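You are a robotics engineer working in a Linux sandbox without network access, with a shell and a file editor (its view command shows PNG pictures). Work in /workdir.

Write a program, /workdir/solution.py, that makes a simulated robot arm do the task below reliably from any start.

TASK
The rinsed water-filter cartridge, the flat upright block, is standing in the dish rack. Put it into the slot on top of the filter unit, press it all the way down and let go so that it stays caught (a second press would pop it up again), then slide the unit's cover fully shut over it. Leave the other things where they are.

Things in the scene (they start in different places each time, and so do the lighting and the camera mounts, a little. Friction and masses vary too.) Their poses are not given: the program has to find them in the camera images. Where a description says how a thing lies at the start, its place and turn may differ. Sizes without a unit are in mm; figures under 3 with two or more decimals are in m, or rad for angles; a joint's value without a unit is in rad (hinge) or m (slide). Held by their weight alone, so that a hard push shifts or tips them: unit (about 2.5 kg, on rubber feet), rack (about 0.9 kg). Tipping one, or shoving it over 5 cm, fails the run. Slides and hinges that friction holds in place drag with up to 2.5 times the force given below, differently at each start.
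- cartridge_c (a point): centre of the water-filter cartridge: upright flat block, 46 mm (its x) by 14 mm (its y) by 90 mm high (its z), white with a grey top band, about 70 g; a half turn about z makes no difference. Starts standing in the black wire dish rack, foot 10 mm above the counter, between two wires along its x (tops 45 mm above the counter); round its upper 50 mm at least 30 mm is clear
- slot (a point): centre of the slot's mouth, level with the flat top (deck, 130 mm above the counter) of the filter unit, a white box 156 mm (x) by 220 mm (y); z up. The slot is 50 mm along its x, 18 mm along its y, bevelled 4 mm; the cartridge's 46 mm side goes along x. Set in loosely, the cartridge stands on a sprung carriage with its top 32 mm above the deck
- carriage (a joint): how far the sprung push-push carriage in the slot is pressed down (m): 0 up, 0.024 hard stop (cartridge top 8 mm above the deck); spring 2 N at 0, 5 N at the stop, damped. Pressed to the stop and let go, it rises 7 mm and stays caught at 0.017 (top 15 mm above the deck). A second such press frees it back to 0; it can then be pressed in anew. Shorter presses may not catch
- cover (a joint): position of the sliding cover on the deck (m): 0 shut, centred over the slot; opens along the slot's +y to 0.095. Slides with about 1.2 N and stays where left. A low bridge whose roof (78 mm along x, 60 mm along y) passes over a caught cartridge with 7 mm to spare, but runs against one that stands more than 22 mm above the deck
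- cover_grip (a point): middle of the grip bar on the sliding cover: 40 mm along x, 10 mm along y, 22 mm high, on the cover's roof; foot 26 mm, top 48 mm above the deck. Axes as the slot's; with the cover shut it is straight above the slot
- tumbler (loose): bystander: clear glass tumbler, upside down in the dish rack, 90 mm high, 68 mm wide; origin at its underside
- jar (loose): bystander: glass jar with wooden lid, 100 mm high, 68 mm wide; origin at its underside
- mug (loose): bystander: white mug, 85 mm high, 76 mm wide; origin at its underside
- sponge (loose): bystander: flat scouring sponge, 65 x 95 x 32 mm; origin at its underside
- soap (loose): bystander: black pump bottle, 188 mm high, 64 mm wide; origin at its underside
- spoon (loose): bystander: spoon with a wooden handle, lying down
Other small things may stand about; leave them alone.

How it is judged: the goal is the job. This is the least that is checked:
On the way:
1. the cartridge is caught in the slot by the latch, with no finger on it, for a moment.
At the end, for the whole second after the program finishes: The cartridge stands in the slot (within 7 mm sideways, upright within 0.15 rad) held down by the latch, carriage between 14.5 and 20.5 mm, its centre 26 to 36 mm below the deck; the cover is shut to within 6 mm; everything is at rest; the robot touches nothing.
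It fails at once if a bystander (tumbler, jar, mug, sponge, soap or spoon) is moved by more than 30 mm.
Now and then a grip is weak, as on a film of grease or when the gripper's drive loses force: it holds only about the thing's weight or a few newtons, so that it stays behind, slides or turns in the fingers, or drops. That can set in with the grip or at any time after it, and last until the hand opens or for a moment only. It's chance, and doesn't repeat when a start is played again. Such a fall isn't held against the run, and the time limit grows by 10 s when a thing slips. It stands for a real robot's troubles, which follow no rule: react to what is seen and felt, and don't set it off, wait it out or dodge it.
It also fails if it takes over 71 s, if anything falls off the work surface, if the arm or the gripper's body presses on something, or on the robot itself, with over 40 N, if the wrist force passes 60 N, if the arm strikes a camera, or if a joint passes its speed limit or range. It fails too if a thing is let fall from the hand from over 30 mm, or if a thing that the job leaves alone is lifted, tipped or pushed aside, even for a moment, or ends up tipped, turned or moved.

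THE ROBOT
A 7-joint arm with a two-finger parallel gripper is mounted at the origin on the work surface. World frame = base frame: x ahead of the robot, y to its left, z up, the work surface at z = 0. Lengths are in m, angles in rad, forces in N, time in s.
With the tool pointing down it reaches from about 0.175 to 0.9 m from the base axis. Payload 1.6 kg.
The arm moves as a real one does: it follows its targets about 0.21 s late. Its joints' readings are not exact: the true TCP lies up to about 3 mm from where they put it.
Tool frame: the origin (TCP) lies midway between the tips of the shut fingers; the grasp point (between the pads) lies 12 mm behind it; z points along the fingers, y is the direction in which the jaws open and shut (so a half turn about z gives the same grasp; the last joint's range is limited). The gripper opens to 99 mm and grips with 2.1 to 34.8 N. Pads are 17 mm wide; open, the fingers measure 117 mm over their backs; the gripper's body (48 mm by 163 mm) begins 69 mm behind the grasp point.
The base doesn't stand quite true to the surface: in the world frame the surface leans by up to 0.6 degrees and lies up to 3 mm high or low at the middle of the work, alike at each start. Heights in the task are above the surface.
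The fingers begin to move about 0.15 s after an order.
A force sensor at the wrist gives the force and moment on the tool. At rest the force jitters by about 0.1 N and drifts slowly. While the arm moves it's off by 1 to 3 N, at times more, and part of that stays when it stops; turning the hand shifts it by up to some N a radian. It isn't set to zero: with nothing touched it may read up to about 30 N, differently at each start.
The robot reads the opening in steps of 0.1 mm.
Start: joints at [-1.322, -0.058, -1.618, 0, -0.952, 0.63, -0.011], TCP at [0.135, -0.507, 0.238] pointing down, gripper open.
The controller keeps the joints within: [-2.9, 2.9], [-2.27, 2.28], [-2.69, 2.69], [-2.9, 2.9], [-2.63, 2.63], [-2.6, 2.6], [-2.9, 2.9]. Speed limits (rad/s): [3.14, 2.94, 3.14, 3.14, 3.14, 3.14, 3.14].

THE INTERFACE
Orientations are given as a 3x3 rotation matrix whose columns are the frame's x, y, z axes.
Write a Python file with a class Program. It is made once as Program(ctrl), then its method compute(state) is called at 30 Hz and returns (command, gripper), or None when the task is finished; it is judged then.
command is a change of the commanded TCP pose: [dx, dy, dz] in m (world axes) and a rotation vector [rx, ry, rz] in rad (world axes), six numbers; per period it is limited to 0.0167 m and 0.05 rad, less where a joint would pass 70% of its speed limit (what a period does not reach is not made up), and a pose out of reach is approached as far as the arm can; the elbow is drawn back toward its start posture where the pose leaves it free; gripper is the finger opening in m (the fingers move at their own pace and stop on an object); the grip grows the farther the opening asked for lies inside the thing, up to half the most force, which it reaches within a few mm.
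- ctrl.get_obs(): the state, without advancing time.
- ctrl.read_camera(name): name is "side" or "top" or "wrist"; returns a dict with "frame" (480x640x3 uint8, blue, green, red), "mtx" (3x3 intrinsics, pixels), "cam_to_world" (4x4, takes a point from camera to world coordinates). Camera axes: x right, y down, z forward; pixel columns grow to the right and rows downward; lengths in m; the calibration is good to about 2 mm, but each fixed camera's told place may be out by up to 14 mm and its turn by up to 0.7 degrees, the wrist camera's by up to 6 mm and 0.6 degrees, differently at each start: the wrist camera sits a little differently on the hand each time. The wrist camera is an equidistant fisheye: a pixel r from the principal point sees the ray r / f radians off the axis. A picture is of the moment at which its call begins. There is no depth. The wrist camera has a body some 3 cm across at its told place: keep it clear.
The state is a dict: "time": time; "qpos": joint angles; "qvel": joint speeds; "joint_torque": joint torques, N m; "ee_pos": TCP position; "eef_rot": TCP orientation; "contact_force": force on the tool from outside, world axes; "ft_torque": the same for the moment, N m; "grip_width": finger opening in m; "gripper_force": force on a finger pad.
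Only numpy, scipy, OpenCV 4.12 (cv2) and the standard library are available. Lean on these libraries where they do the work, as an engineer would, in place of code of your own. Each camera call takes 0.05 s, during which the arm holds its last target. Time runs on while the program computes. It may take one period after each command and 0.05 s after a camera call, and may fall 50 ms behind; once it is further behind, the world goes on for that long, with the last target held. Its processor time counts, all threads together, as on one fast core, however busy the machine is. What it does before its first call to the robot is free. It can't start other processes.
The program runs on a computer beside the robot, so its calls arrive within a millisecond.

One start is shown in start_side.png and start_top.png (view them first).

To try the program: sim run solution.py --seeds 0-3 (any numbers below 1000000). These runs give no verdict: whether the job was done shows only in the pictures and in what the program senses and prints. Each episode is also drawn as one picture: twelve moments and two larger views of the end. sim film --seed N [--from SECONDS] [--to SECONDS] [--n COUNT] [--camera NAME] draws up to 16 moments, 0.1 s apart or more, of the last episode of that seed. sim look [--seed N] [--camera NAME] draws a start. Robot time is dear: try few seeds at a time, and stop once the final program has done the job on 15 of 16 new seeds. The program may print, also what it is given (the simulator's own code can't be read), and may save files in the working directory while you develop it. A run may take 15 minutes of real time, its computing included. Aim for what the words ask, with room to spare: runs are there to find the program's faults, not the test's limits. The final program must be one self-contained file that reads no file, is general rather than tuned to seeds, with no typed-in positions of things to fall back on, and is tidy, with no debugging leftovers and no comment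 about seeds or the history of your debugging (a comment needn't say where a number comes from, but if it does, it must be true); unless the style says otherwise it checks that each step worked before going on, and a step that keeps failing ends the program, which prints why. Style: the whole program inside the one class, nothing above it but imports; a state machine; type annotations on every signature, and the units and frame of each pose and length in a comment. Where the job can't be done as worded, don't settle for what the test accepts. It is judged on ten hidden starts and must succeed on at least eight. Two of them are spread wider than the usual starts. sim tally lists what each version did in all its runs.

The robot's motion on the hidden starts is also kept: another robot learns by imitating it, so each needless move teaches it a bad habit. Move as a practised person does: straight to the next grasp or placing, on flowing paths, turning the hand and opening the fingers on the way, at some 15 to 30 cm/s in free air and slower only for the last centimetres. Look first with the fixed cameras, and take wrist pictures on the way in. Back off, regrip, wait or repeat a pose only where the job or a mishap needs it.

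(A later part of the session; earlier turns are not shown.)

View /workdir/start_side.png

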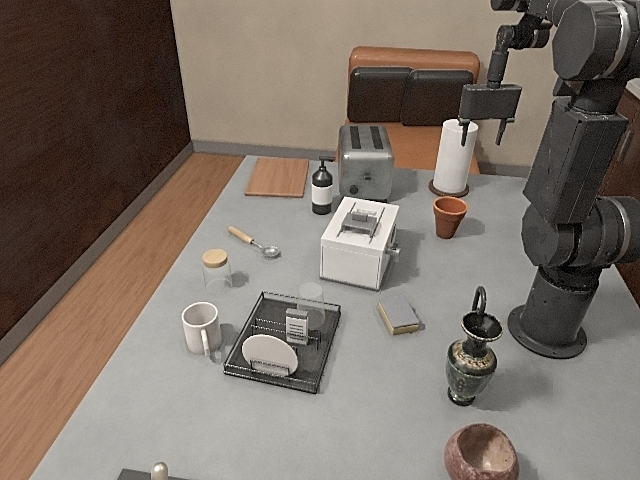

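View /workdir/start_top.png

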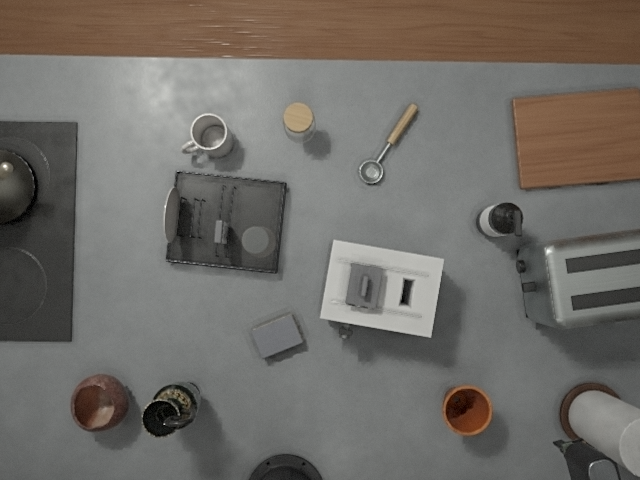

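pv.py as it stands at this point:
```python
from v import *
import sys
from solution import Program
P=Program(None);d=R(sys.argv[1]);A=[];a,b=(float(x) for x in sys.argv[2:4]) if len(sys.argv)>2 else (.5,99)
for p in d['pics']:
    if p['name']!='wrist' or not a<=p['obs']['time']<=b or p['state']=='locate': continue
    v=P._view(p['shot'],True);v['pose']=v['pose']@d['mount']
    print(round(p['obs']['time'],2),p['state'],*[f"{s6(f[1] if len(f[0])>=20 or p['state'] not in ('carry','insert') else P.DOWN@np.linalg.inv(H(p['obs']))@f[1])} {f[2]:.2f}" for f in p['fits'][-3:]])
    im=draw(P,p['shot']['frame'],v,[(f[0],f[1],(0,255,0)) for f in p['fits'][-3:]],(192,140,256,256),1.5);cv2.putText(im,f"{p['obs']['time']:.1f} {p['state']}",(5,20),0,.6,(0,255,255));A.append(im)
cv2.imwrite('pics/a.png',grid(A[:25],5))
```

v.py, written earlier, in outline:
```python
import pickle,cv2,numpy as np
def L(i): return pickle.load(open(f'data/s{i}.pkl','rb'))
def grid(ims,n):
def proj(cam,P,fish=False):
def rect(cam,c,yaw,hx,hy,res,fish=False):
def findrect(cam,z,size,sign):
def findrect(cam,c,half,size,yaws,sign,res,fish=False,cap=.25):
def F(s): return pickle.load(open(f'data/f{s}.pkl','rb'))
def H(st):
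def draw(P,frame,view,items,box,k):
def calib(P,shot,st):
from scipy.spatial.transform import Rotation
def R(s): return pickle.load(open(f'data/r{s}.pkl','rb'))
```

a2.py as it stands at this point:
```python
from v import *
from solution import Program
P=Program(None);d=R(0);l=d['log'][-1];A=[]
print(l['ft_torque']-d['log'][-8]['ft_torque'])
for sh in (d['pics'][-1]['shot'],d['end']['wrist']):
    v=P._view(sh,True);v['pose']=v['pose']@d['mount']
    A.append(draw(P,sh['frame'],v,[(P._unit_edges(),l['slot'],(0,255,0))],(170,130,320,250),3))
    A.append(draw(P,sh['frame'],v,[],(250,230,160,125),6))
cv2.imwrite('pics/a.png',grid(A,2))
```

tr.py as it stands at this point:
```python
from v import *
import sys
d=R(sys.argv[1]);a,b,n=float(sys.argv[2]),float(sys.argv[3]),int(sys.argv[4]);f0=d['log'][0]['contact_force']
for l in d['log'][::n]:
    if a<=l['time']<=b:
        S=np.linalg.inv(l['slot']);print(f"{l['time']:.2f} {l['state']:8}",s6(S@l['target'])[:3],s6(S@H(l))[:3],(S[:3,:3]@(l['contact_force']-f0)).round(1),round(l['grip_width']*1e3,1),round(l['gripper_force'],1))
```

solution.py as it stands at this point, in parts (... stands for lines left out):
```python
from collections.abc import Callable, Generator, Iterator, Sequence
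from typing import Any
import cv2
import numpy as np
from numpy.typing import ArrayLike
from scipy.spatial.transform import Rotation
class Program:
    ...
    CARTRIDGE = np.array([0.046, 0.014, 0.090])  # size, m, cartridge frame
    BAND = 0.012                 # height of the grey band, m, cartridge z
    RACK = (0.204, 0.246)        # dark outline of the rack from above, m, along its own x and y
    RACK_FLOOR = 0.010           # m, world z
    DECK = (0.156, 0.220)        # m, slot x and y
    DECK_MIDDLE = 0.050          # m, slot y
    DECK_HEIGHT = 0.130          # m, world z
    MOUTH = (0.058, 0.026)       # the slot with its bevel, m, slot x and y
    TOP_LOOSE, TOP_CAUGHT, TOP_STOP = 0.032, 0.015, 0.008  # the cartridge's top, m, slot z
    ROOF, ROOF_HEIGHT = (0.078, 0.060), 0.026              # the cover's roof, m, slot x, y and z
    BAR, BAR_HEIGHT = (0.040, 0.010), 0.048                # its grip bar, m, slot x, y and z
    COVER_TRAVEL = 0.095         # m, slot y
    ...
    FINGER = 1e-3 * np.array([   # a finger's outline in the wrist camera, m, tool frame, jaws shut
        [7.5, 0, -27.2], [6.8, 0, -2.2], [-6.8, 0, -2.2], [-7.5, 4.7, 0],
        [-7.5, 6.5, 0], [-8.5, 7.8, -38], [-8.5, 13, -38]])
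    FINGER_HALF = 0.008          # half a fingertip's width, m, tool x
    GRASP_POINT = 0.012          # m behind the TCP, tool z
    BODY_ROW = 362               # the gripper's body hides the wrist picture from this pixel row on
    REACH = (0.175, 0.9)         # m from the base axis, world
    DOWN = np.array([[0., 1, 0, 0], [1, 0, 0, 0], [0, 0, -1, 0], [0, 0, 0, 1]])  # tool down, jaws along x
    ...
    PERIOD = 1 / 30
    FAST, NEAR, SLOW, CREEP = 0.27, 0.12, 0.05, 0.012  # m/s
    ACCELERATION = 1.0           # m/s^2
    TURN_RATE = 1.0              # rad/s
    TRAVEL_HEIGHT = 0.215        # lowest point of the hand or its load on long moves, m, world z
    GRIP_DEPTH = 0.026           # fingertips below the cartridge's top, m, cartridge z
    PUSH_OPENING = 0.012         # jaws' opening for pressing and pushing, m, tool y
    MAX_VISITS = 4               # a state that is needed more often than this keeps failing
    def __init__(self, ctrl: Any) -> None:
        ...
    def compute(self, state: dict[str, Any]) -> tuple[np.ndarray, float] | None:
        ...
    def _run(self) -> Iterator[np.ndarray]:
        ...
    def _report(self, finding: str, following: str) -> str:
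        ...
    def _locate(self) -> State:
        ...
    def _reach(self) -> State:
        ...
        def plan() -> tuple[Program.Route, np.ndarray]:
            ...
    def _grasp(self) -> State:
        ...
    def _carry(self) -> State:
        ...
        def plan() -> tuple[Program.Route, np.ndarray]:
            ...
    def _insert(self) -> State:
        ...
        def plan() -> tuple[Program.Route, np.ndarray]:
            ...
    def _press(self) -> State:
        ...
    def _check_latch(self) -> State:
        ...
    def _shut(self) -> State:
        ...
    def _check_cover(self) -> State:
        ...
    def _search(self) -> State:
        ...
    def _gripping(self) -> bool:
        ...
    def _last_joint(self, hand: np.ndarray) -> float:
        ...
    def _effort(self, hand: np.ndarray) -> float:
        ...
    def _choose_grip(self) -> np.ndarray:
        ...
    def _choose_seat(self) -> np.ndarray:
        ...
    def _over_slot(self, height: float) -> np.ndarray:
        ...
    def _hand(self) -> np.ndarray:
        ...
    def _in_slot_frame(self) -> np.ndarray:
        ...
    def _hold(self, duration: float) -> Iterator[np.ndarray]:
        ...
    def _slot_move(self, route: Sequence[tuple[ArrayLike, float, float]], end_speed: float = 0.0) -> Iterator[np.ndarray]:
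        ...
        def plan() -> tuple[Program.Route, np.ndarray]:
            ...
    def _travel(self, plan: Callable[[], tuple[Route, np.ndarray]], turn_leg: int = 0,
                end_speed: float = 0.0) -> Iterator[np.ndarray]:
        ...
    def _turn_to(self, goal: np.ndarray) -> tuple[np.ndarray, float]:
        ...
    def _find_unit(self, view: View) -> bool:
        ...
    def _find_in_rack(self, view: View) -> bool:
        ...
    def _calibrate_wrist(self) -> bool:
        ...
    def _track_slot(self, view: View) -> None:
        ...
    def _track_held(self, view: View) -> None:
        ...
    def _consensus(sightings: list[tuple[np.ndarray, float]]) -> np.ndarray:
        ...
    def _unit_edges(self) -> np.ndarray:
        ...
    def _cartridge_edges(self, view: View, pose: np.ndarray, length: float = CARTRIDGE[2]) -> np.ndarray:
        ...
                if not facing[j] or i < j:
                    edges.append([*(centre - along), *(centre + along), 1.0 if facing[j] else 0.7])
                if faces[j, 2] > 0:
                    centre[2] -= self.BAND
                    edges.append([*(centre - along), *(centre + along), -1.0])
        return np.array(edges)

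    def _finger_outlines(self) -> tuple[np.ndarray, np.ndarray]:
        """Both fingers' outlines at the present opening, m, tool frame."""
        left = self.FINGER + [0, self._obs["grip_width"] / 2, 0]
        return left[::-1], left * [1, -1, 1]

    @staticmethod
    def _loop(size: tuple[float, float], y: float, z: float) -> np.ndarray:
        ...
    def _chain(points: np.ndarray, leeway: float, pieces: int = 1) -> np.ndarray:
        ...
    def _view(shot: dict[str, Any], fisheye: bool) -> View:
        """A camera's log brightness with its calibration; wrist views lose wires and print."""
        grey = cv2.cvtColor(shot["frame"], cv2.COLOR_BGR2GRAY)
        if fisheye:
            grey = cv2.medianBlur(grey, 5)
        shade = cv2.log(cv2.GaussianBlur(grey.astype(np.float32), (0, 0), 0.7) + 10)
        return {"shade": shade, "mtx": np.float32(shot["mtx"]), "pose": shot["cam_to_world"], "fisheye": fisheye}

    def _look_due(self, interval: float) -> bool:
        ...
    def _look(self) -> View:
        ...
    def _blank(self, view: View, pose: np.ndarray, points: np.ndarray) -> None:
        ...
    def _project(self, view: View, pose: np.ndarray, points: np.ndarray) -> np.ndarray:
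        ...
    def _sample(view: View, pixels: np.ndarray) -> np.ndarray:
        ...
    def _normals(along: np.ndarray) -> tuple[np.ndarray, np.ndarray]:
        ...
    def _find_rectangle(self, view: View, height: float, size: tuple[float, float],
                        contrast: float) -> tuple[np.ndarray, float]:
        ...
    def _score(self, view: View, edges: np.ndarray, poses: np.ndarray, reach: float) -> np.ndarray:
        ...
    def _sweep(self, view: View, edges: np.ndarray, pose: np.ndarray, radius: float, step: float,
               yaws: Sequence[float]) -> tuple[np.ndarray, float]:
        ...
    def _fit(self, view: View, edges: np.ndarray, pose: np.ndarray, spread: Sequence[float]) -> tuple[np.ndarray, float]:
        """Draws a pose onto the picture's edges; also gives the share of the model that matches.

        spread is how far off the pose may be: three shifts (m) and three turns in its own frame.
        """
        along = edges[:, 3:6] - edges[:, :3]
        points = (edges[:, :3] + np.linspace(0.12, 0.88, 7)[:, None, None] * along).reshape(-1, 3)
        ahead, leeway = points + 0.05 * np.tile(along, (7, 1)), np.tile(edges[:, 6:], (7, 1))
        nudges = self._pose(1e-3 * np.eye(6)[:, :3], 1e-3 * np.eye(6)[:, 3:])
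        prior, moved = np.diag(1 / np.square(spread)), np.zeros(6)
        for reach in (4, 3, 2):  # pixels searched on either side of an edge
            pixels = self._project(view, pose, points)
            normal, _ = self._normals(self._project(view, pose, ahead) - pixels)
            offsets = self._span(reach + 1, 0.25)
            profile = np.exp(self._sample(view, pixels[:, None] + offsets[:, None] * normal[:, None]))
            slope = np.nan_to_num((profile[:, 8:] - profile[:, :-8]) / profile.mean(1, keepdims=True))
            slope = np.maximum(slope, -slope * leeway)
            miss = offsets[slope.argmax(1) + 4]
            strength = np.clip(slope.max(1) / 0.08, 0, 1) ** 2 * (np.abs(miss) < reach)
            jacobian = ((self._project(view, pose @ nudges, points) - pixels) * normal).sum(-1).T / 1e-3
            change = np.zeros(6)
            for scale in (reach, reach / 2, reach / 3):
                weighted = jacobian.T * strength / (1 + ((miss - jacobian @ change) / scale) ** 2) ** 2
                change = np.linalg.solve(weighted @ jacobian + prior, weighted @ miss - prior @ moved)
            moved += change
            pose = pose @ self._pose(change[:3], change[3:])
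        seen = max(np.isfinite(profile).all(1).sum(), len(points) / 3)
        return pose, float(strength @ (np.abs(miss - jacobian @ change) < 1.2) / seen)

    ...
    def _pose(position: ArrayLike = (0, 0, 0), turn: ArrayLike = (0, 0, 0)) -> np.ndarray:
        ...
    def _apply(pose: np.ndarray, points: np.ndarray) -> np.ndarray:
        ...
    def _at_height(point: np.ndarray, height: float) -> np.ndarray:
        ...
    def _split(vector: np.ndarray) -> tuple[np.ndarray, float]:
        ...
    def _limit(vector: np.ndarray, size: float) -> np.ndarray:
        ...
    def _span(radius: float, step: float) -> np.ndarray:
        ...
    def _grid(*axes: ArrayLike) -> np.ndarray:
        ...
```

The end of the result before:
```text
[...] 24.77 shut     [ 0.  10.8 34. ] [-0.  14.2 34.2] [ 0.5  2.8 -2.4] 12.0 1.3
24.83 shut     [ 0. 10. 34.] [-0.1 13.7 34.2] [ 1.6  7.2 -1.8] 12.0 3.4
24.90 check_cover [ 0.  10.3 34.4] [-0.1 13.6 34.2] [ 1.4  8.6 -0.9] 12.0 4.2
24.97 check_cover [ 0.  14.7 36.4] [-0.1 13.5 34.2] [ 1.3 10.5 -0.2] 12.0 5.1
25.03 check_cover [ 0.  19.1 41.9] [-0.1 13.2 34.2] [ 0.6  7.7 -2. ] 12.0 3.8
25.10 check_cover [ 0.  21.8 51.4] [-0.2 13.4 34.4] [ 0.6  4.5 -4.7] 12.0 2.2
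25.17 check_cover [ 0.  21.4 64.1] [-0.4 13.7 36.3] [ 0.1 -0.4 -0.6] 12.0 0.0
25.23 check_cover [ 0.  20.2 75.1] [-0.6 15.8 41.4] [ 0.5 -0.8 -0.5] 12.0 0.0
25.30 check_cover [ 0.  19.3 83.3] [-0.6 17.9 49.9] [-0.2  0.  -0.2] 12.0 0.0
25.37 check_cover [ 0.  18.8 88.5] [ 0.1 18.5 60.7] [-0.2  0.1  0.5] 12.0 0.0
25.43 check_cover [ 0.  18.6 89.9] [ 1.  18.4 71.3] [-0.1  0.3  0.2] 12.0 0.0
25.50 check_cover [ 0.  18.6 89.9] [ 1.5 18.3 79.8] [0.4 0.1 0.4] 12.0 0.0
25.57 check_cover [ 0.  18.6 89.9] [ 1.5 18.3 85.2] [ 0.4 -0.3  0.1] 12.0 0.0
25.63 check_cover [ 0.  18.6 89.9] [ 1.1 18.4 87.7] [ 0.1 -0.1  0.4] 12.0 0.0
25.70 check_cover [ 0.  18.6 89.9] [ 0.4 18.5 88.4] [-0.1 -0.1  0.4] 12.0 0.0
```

```bash
cd /workdir; python3 pv.py 1; python3 pv.py 2;  cat > a2.py <<'E'
from v import *
from solution import Program
P=Program(None);A=[];B=[]
def plane(sh,v,pose,us,vs,ax):
    u,w=np.meshgrid(us,vs);pts=np.stack([u,w,0*u] if ax==2 else [u,0*u-.007,w],-1).reshape(-1,3)
    return cv2.remap(sh['frame'],P._project(v,pose,pts).reshape(*u.shape,2),None,cv2.INTER_CUBIC)
for s in range(3):
    d=R(s);C=[p for p in d['pics'] if p['state']=='carry']
    for p in (C[1],C[-1]):
        v=P._view(p['shot'],True);v['pose']=v['pose']@d['mount']
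        pose=H(p['obs'])@P.DOWN@P._pose((0,0,-.019))
        im=plane(p['shot'],v,pose,np.arange(-160,160)*.0002,np.arange(-280,280)*.0002,1)
        cv2.rectangle(im,(45,55),(275,505),(0,255,0));cv2.line(im,(0,445),(60,445),(0,255,0));A.append(im)
    im=plane(p['shot'],v,p['fits'][-1][1],np.arange(-320,320)*.00027,np.arange(-270,130)*.00027,2)
    for y in (-60,-13,13): cv2.line(im,(280,int(270+y/.27)),(330,int(270+y/.27)),(0,255,0))
    for x in (-78,-29,29,78): cv2.line(im,(int(320+x/.27),250),(int(320+x/.27),290),(0,255,0))
    B.append(im)
    for l0,l in zip(d['log'],d['log'][1:]):
        if l['state']!=l0['state'] and l['state'][:5]=='check': print(s,l['state'],s6(np.linalg.inv(l['slot'])@H(l))[:3])
cv2.imwrite('pics/a.png',np.vstack([np.hstack(A),np.hstack(B)]))
E
python3 a2.py
```

View /workdir/pics/a.png

```text
1.84 reach [ 400.3 -147.1   53.7   -0.    -0.1   30.5] 0.83
2.06 reach [ 399.5 -148.    54.5   -0.1   -0.    30. ] 0.84
2.27 reach [ 399.3 -148.1   53.9   -0.4   -0.1   30.1] 0.77
2.49 reach [ 399.4 -147.8   53.7   -0.4   -0.1   29.9] 0.79
2.71 reach [ 399.4 -147.3   52.8   -0.2   -0.    30.4] 0.79
3.62 carry [ -0.    0.  -19.3   0.5  -0.    0. ] 0.69
3.98 carry [  0.   -0.  -19.1   0.6  -0.    0. ] 0.70
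4.36 carry [  0.1  -0.1 -19.2   0.4  -0.    0. ] 0.72
4.71 carry [  0.2  -0.2 -19.1   0.5  -0.1   0. ] 0.78
5.09 carry [  0.1   0.6 -20.2   0.6  -0.1   0. ] 0.73
5.47 carry [ -0.1   0.6 -20.4   0.4  -0.    0. ] 0.71
5.69 carry [  0.1   0.9 -20.7   0.6  -0.1   0.1] 0.84 [595.8 110.4 134.2  -0.   -0.   -4.1] 0.77
5.91 carry [  0.2   1.3 -22.2   0.1  -0.1   0.1] 0.85 [595.5 110.6 134.2  -0.    0.   -4.2] 0.77
6.12 carry [  0.2   1.7 -22.5   0.4  -0.1   0.1] 0.83 [595.5 110.8 134.1  -0.    0.   -4.2] 0.78
9.71 insert
20.43 check_latch
23.81 check_cover
2.54 reach [420.7  78.   54.3   0.2  -0.  -17.5] 0.60
2.76 reach [419.4  77.5  54.2  -0.1   0.  -18.1] 0.70
2.98 reach [418.9  76.8  54.2  -0.5   0.1 -16.8] 0.82
3.19 reach [418.4  76.2  53.7  -0.5   0.1 -17.9] 0.86
3.41 reach [418.8  76.7  54.   -0.2  -0.  -17.3] 0.85
4.39 carry [  0.1   1.4 -19.6   0.5  -0.    0. ] 0.75
4.78 carry [  0.2   1.4 -19.9   0.6  -0.    0. ] 0.74
5.16 carry [  0.2   1.4 -20.    0.6  -0.    0. ] 0.71
5.54 carry [  0.3   1.  -19.2   0.7  -0.    0. ] 0.77
5.92 carry [  0.2   1.3 -19.7   0.7  -0.    0. ] 0.72
6.28 carry [  0.3   1.8 -20.7   0.5  -0.    0. ] 0.62
6.56 carry [  0.3   1.7 -20.1   1.   -0.    0. ] 0.59 [ 585.1 -262.2  134.8    0.    -0.   -18.5] 0.81
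6.78 carry [  0.5   1.7 -20.5   0.7  -0.    0. ] 0.60 [ 585.3 -262.1  134.1    0.1   -0.   -18.5] 0.76
6.99 carry [  0.3   2.2 -21.    0.9  -0.    0. ] 0.63 [ 585.4 -261.4  133.9    0.1   -0.   -18.5] 0.78
7.21 carry [  0.4   2.4 -21.8   0.4  -0.    0. ] 0.59 [ 585.6 -261.4  133.8    0.1   -0.   -18.5] 0.77
10.69 insert
20.27 check_latch
23.59 check_cover
0 check_latch [ 0.4 -0.3  6.9]
0 check_cover [-0.1 13.6 34.2]
1 check_latch [ 0.1 -0.1 14.4]
1 check_cover [ 0.3 12.6 34.4]
2 check_latch [ 0.1  0.  13.8]
2 check_cover [ 0.1 13.7 34.1]
```

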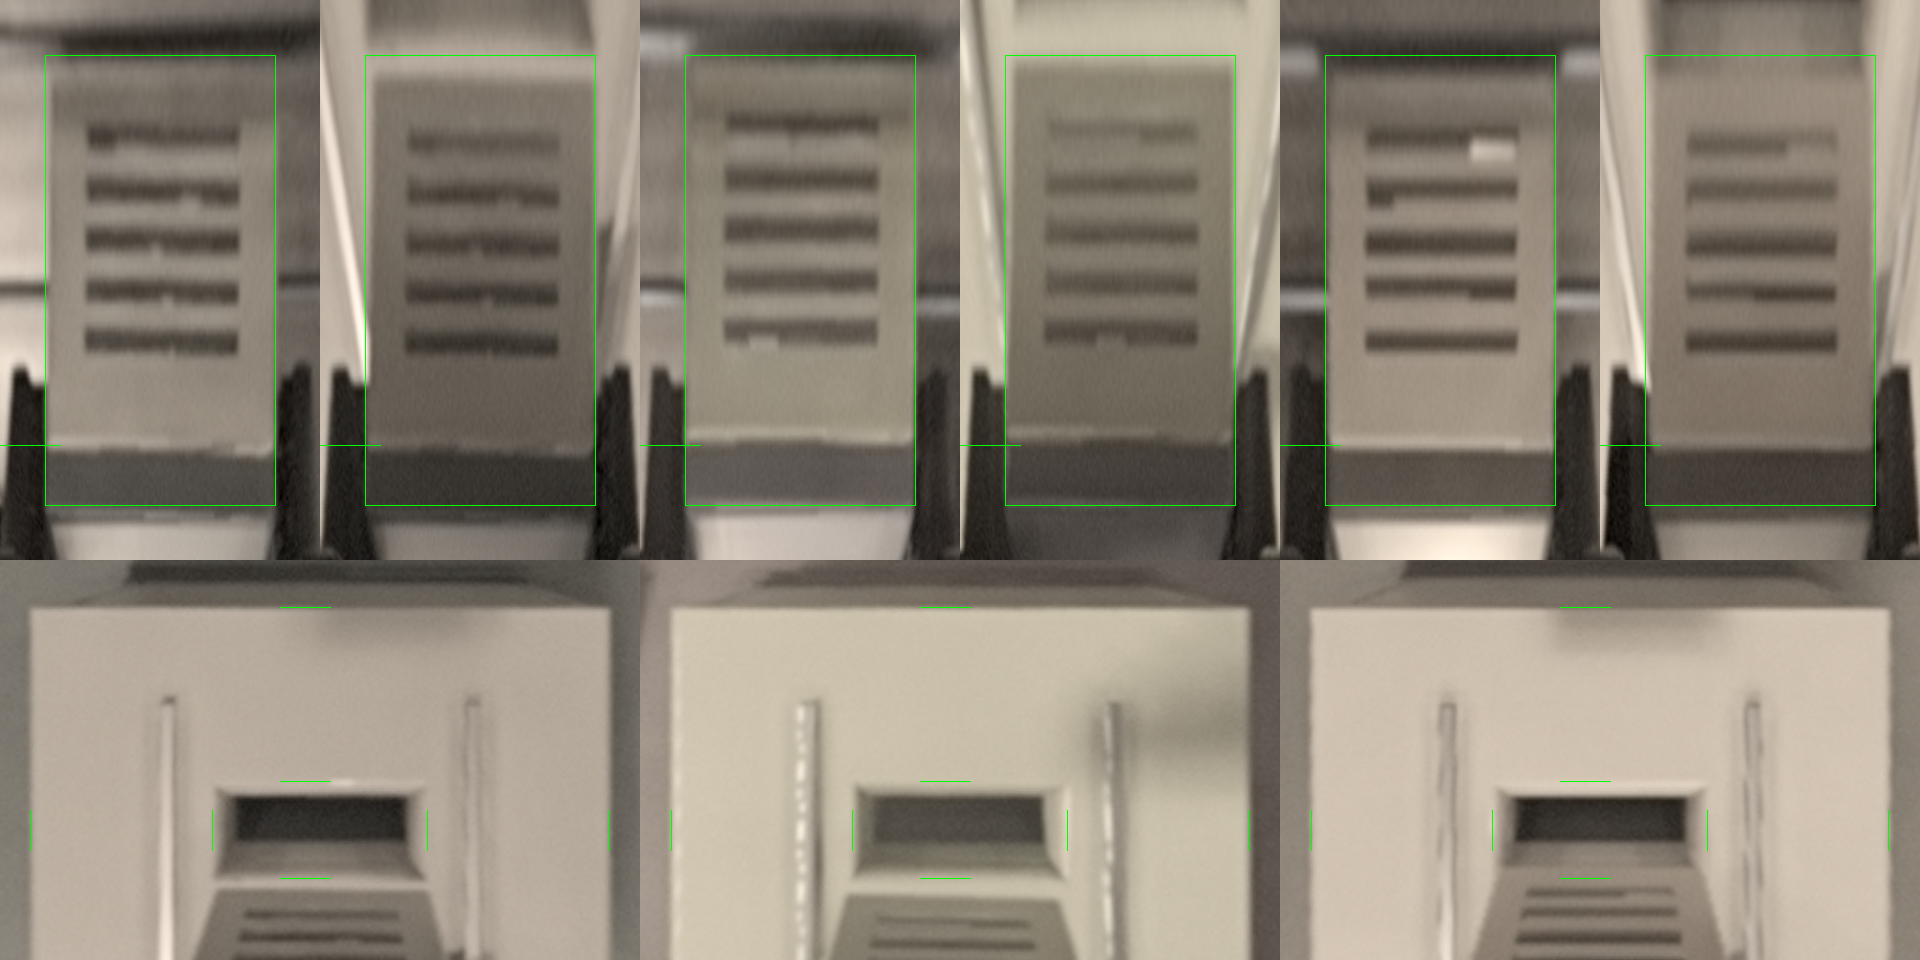

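```bash
cd /workdir; python3 tr.py 1 17.7 20.3 2;echo; python3 tr.py 2 18.9 20 2
python3 - <<'E'
import re
s=open('solution.py').read()
s=s.replace("profile = np.exp(self._sample(","profile = np.exp(2.2 * self._sample(").replace("slope.max(1) / 0.08","slope.max(1) / 0.16")
s=s.replace('''    def _finger_outlines(''','''    def _printed_edges(self, view: View, pose: np.ndarray) -> np.ndarray:
        """The cartridge's edges with those of the stripes that face the camera, m, cartridge frame."""
        side = np.sign((np.linalg.inv(pose) @ view["pose"])[1, 3])
        face = np.array([[side, 0, 0], [0, 0, 1], [0, side, 0]])
        stripes = [self._chain(self._loop(self.STRIPE, z, self.CARTRIDGE[1] / 2) @ face, -1)[::2]
                   for z in self.STRIPE_LEVELS]
        return np.vstack([self._cartridge_edges(view, pose), *stripes])

    def _finger_outlines(''')
s=s.replace("    RACK = (","    STRIPE = (0.030, 0.004)      # a printed stripe, m, cartridge x and z\n    STRIPE_LEVELS = (-0.03, -0.02, -0.01, 0.0, 0.01)  # m, cartridge z\n    RACK = (")
s=s.replace("cv2.medianBlur(grey, 5)","cv2.medianBlur(grey, 3)")
open('solution.py','w').write(s)
E
cat > a3.py <<'E'
from v import *
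from solution import Program
class C:
    def read_camera(s,n): return s.p['shot']
    def get_obs(s): return s.p['obs']
c=C();P=Program(c);P.MOUTH=(.057,.025)
def use(p): c.p=p;P._obs=p['obs']
for s in range(3):
    d=R(s);use(d['pics'][1]);P._calibrate_wrist();print(s6(P._mount),s6(d['mount']));S=np.linalg.inv(d['log'][-1]['slot'])
    for p in d['pics']:
        use(p)
        if p['state']=='reach':
            v=P._look();k=p['fits'][0][1].copy();k[2,3]=.055;k,m=P._fit(v,P._cartridge_edges(v,k),k,(.005,.005,.002,.01,.005,.1));print('   r',s6(k),round(m,2))
        if p['state']!='carry':continue
        v=P._look();k=v['hand']@P.DOWN@P._pose((0,0,-.019))
        k,m=P._fit(v,P._printed_edges(v,k),k,(.0003,.003,.001,.03,.003,.003));o=f"{s6(P.DOWN@np.linalg.inv(v['hand'])@k)} {m:.2f} {P._score(v,P._printed_edges(v,k),k[None],1.5)[0]:.2f}"
        if len(p['fits'])>1:
            P._blank(v,k,P._grid(*np.outer(P.CARTRIDGE,(-.5,.5))));u,m=P._fit(v,P._unit_edges(),p['fits'][1][1],(.01,.01,.005,.002,.002,.05));o+=f" {s6(S@u)} {m:.2f}"
        print('  ',o)
E
python3 a3.py
```

```text
17.73 insert   [-0.2 -1.5 24.4] [ 2.5  0.9 41.8] [-6.7  6.7 30.8] 45.9 17.4
17.79 insert   [-0.2 -1.5 21.8] [ 2.5  1.1 39.1] [-6.7  6.5 30.3] 45.9 17.4
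17.86 insert   [-0.2 -1.5 19.1] [ 2.5  1.3 36.3] [-6.2  7.1 30.2] 45.9 17.4
17.93 insert   [-0.2 -1.5 16.4] [ 2.5  1.6 33.5] [-6.6  7.6 29.4] 45.9 17.4
17.99 insert   [-0.2 -1.5 13.8] [ 2.5  1.8 30.7] [-6.6  8.  28.6] 45.9 17.4
18.06 insert   [-0.2 -1.5 11.1] [ 2.5  2.  27.9] [-6.2  8.9 28. ] 45.9 17.4
18.12 insert   [-0.2 -1.5  9.8] [ 2.5  2.3 25.1] [-6.2  9.  27.2] 45.9 17.4
18.19 insert   [-0.2 -1.5  9.8] [ 2.5  2.5 22.2] [-5.8  9.7 26.3] 45.9 17.4
18.26 insert   [-0.2 -1.5  9.8] [ 2.5  2.7 19.5] [-5.1 10.3 24.7] 45.8 17.4
18.32 press    [-0.2 -1.5  9.8] [ 2.5  2.8 17.6] [-5.1 10.5 23.7] 45.8 17.4
18.39 press    [-0.2 -1.5  9.8] [ 2.5  2.9 16.6] [-4.8 10.5 22.9] 45.8 17.4
18.46 press    [-0.2 -1.5 10.9] [ 2.5  2.9 16.2] [-5.2 10.4 23. ] 45.8 17.4
18.52 press    [-0.1 -1.2 16.4] [ 2.4  0.7 14.4] [ 0.5 -0.2  2. ] 50.9 0.0
18.59 press    [-0.1 -0.7 26.2] [ 0.8 -1.  11.4] [-0.4  0.2 -0.9] 54.8 0.0
18.66 press    [-0.  -0.3 34.6] [-0.5 -1.8 11.1] [ 0.1 -0.2 -0.5] 55.7 0.0
18.73 press    [-0.  -0.1 40.1] [-1.5 -1.9 14.4] [-0.2 -0.6 -0.7] 56.0 0.0
18.79 press    [ 0.   0.  42.2] [-1.  -1.4 21.5] [-0.6  0.2  0.1] 56.0 0.0
18.86 press    [ 0.   0.  42.2] [ 0.3 -0.8 29.9] [-0.2  0.1  0.7] 56.0 0.0
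18.93 press    [ 0.   0.  42.2] [ 1.2 -0.3 36.7] [0.  0.  0.7] 56.0 0.0
18.99 press    [ 0.   0.  42.2] [ 1.3 -0.1 40.5] [-0.1  0.1  0.4] 56.0 0.0
19.06 press    [ 0.   0.  42.2] [ 0.8 -0.1 41.7] [-0.2 -0.1  0. ] 50.2 0.0
19.12 press    [ 0.   0.  39.4] [ 0.2 -0.2 41.7] [-0.4 -0.4 -0.3] 35.3 0.0
19.19 press    [ 0.   0.  36.1] [-0.1 -0.2 41.7] [-0.1 -0.1  0. ] 19.5 0.0
19.26 press    [ 0.   0.  32.7] [-0.1 -0.2 41.4] [-0.1 -0.4  0.1] 13.9 0.0
19.32 press    [ 0.   0.  29.4] [ 0.  -0.2 40.1] [-0.  -0.3  0.3] 12.5 0.0
19.39 press    [ 0.   0.  26.1] [ 0.1 -0.1 37.5] [ 0.2 -0.5  0. ] 12.1 0.0
19.46 press    [ 0.   0.  22.7] [-0.1 -0.1 34.1] [ 0.1 -0.3  0.2] 12.1 0.0
19.52 press    [ 0.   0.  19.4] [-0.3 -0.2 30.6] [-0.2 -0.4 -0.1] 12.0 0.0
19.59 press    [ 0.  0. 16.] [-0.3 -0.1 27.2] [-0.3 -0.3  0. ] 12.0 0.0
19.66 press    [ 0.   0.  12.7] [-0.2 -0.1 24. ] [-0.7 -0.3  0.4] 12.0 0.0
19.73 press    [ 0.   0.  10.9] [-0.2 -0.1 20.8] [-0.4 -0.   0. ] 12.0 0.0
19.79 press    [ 0.   0.  10.1] [-0.1 -0.1 17.5] [ 0.3 -0.4 -0. ] 12.0 0.0
19.86 press    [0.  0.  9.3] [-0.1 -0.1 14.8] [-1.2 -0.8 10.4] 12.0 5.0
19.93 check_latch [ 0.   0.  11.7] [ 0.1 -0.1 14.4] [-3.8 -0.9 15.7] 12.0 7.3
19.99 check_latch [ 0.  0. 15.] [ 0.2 -0.1 14.3] [-4.8 -1.4 18.1] 12.0 8.4
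20.06 check_latch [-0.  -0.  19.5] [ 0.2 -0.1 14.3] [-4.9 -1.1 17.2] 12.0 7.9
20.12 check_latch [-0.  -0.  28.4] [ 0.2 -0.1 14.5] [-3.8 -1.  10.9] 12.0 5.1
20.19 check_latch [-0.  -0.  40.3] [ 0.1 -0.1 15.3] [-0.6 -0.4  0.9] 12.0 0.6
20.26 check_latch [-0.  -0.  49.9] [-0.6 -0.3 18.1] [ 0.   0.2 -0.8] 12.0 0.0

18.91 press    [ 0.   0.  40.9] [ 0.6 -0.3 41.6] [ 0.2 -0.2 -0.2] 43.3 0.0
18.98 press    [ 0.   0.  37.6] [ 0.  -0.2 41.6] [-0.1  0.1 -0.2] 26.9 0.0
19.04 press    [ 0.   0.  34.3] [-0.1 -0.1 41.4] [ 0.  -0.2  0.1] 15.8 0.0
19.11 press    [ 0.   0.  30.9] [-0.1 -0.1 40.8] [ 0.1 -0.1  0.4] 12.9 0.0
19.18 press    [ 0.   0.  27.6] [ 0.1 -0.1 38.8] [-0.3 -0.   0.2] 12.2 0.0
19.24 press    [ 0.   0.  24.3] [ 0.  -0.1 35.7] [-0.  -0.7  0.5] 12.1 0.0
19.31 press    [ 0.   0.  20.9] [-0.2 -0.1 32.2] [ 0.1 -0.2  0.1] 12.0 0.0
19.38 press    [ 0.   0.  17.6] [-0.3 -0.1 28.8] [-0.1  0.  -0.3] 12.0 0.0
19.44 press    [ 0.   0.  14.3] [-0.3 -0.1 25.5] [ 0.1 -0.1 -0.3] 12.0 0.0
19.51 press    [ 0.   0.  11.3] [-0.2 -0.1 22.2] [ 0.1 -0.3 -0.1] 12.0 0.0
19.57 press    [ 0.   0.  10.5] [-0.1 -0.1 19. ] [-0.1 -0.2 -0.2] 12.0 0.0
19.64 press    [0.  0.  9.7] [-0.1 -0.1 15.9] [ 0.2 -0.4 -0.2] 12.0 0.0
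19.71 press    [0.  0.  8.9] [ 0.  -0.  13.9] [-2.1  0.1 14.6] 12.0 6.4
19.77 check_latch [ 0.   0.  11.3] [ 0.2 -0.  13.8] [-3.6  0.5 14.7] 12.0 6.2
19.84 check_latch [ 0.   0.  14.6] [ 0.2 -0.  13.7] [-4.5  0.6 17.5] 12.0 7.4
19.91 check_latch [-0. -0. 19.] [ 0.2  0.  13.7] [-4.4  0.5 16.1] 12.0 6.9
19.98 check_latch [-0.  -0.  27.9] [ 0.2 -0.  14. ] [-3.3  0.2 10. ] 12.0 4.2
[-1.5 -3.8 -0.5 -0.   0.2  0.6] [-1.8 -4.1 -0.6 -0.   0.2  0.6]
   r [470.8 273.3  53.2  -0.1  -0.2   6.7] 0.83
   r [470.  272.2  54.   -0.2  -0.1   5.5] 0.62
   r [470.1 271.4  54.6  -0.8   0.    5. ] 0.62
   r [469.9 271.8  52.6  -0.4   0.1   6.9] 0.64
   r [469.6 272.3  52.5   0.1  -0.    6.1] 0.67
   [ -0.    1.2 -18.9   0.2  -0.    0. ] 0.74 0.58
   [  0.1   1.2 -19.   -0.6  -0.   -0. ] 0.86 0.72
   [  0.1   1.  -18.6  -0.2  -0.    0. ] 0.79 0.68
   [  0.2   1.2 -18.7  -0.3  -0.    0. ] 0.84 0.65
   [  0.1   1.2 -18.5  -0.3  -0.    0. ] 0.86 0.65
   [  0.1   1.4 -18.8  -0.1   0.   -0. ] 0.77 0.60
   [  0.1   1.3 -19.1  -0.7  -0.   -0. ] 0.83 0.64
   [  0.1   1.5 -18.9  -1.   -0.    0. ] 0.80 0.61 [-0.8  0.4 -0.6  0.  -0.   0. ] 0.83
   [  0.    1.4 -18.8  -0.1   0.   -0. ] 0.82 0.60 [-0.4  0.4 -0.5  0.   0.  -0.1] 0.84
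   [  0.1   1.5 -19.    0.2  -0.    0. ] 0.89 0.62 [-0.2  0.4 -0.6 -0.   0.   0. ] 0.84
[ 4.5 -2.  -0.3  0.   0.1  0.3] [ 4.4 -2.5  0.2 -0.   0.1  0.3]
   r [ 400.4 -146.6   53.    -0.1   -0.2   30.5] 0.88
   r [ 399.5 -147.5   53.5   -0.3   -0.1   29.8] 0.69
   r [ 399.5 -147.8   53.5   -0.7   -0.2   30.9] 0.86
   r [ 399.3 -147.8   53.3   -0.4   -0.1   30.2] 0.84
   r [ 399.2 -147.    52.1   -0.2   -0.    30.7] 0.79
   [  0.    0.5 -19.1   0.7  -0.    0. ] 0.72 0.61
   [  0.1   0.3 -19.   -0.   -0.    0. ] 0.76 0.65
   [  0.1   0.3 -19.   -0.2  -0.    0. ] 0.74 0.67
   [  0.1   0.2 -18.9  -0.2  -0.    0. ] 0.79 0.65
   [  0.    0.4 -19.3  -0.2  -0.    0. ] 0.80 0.61
   [ -0.1   0.3 -19.2   0.1  -0.    0. ] 0.82 0.59
   [  0.1   0.3 -19.1   0.1  -0.    0. ] 0.88 0.59 [ 0.2  0.   0.2  0.  -0.   0.1] 0.82
   [  0.    0.5 -19.4   0.3  -0.    0. ] 0.86 0.56 [ 0.1  0.1 -0.1 -0.  -0.   0. ] 0.84
   [ -0.    0.4 -19.2   0.6  -0.    0. ] 0.84 0.57 [-0.   0.3 -0.3  0.   0.   0. ] 0.87
[ 0.1 -3.6 -1.   0.  -0.  -0.1] [-0.8 -4.6 -2.9 -0.1  0.  -0. ]
   r [420.3  78.   54.2   0.6  -0.  -18.4] 0.51
   r [419.2  78.8  53.    0.1   0.  -17.2] 0.68
   r [418.7  78.1  52.7  -0.3   0.1 -16.7] 0.8
   r [418.3  77.7  52.1  -0.2   0.  -17.5] 0.82
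   r [418.6  78.   52.2  -0.3  -0.  -17.6] 0.75
   [  0.    1.3 -19.    0.1  -0.    0. ] 0.68 0.53
   [ -0.1   1.5 -19.1   0.8  -0.    0. ] 0.78 0.64
   [ -0.    1.4 -19.1   0.8  -0.    0. ] 0.79 0.68
   [ -0.1   1.6 -19.2   0.6   0.    0. ] 0.85 0.66
   [ -0.1   1.5 -19.    0.6  -0.    0. ] 0.84 0.60
   [  0.    1.5 -19.1   0.5  -0.    0. ] 0.84 0.61
   [ -0.1   1.6 -19.1   0.4   0.    0. ] 0.81 0.58 [-0.6  0.4 -1.3  0.   0.   0. ] 0.84
   [ -0.1   1.8 -19.3   0.1  -0.    0. ] 0.77 0.61 [-0.6  0.7 -1.8  0.   0.   0. ] 0.83
   [ -0.1   1.7 -19.1   0.4  -0.    0. ] 0.76 0.62 [-0.7  1.3 -1.9 -0.   0.   0. ] 0.82
   [  0.1   1.6 -19.1   0.3  -0.    0. ] 0.79 0.62 [-0.6  1.5 -2.2 -0.   0.   0. ] 0.84
```

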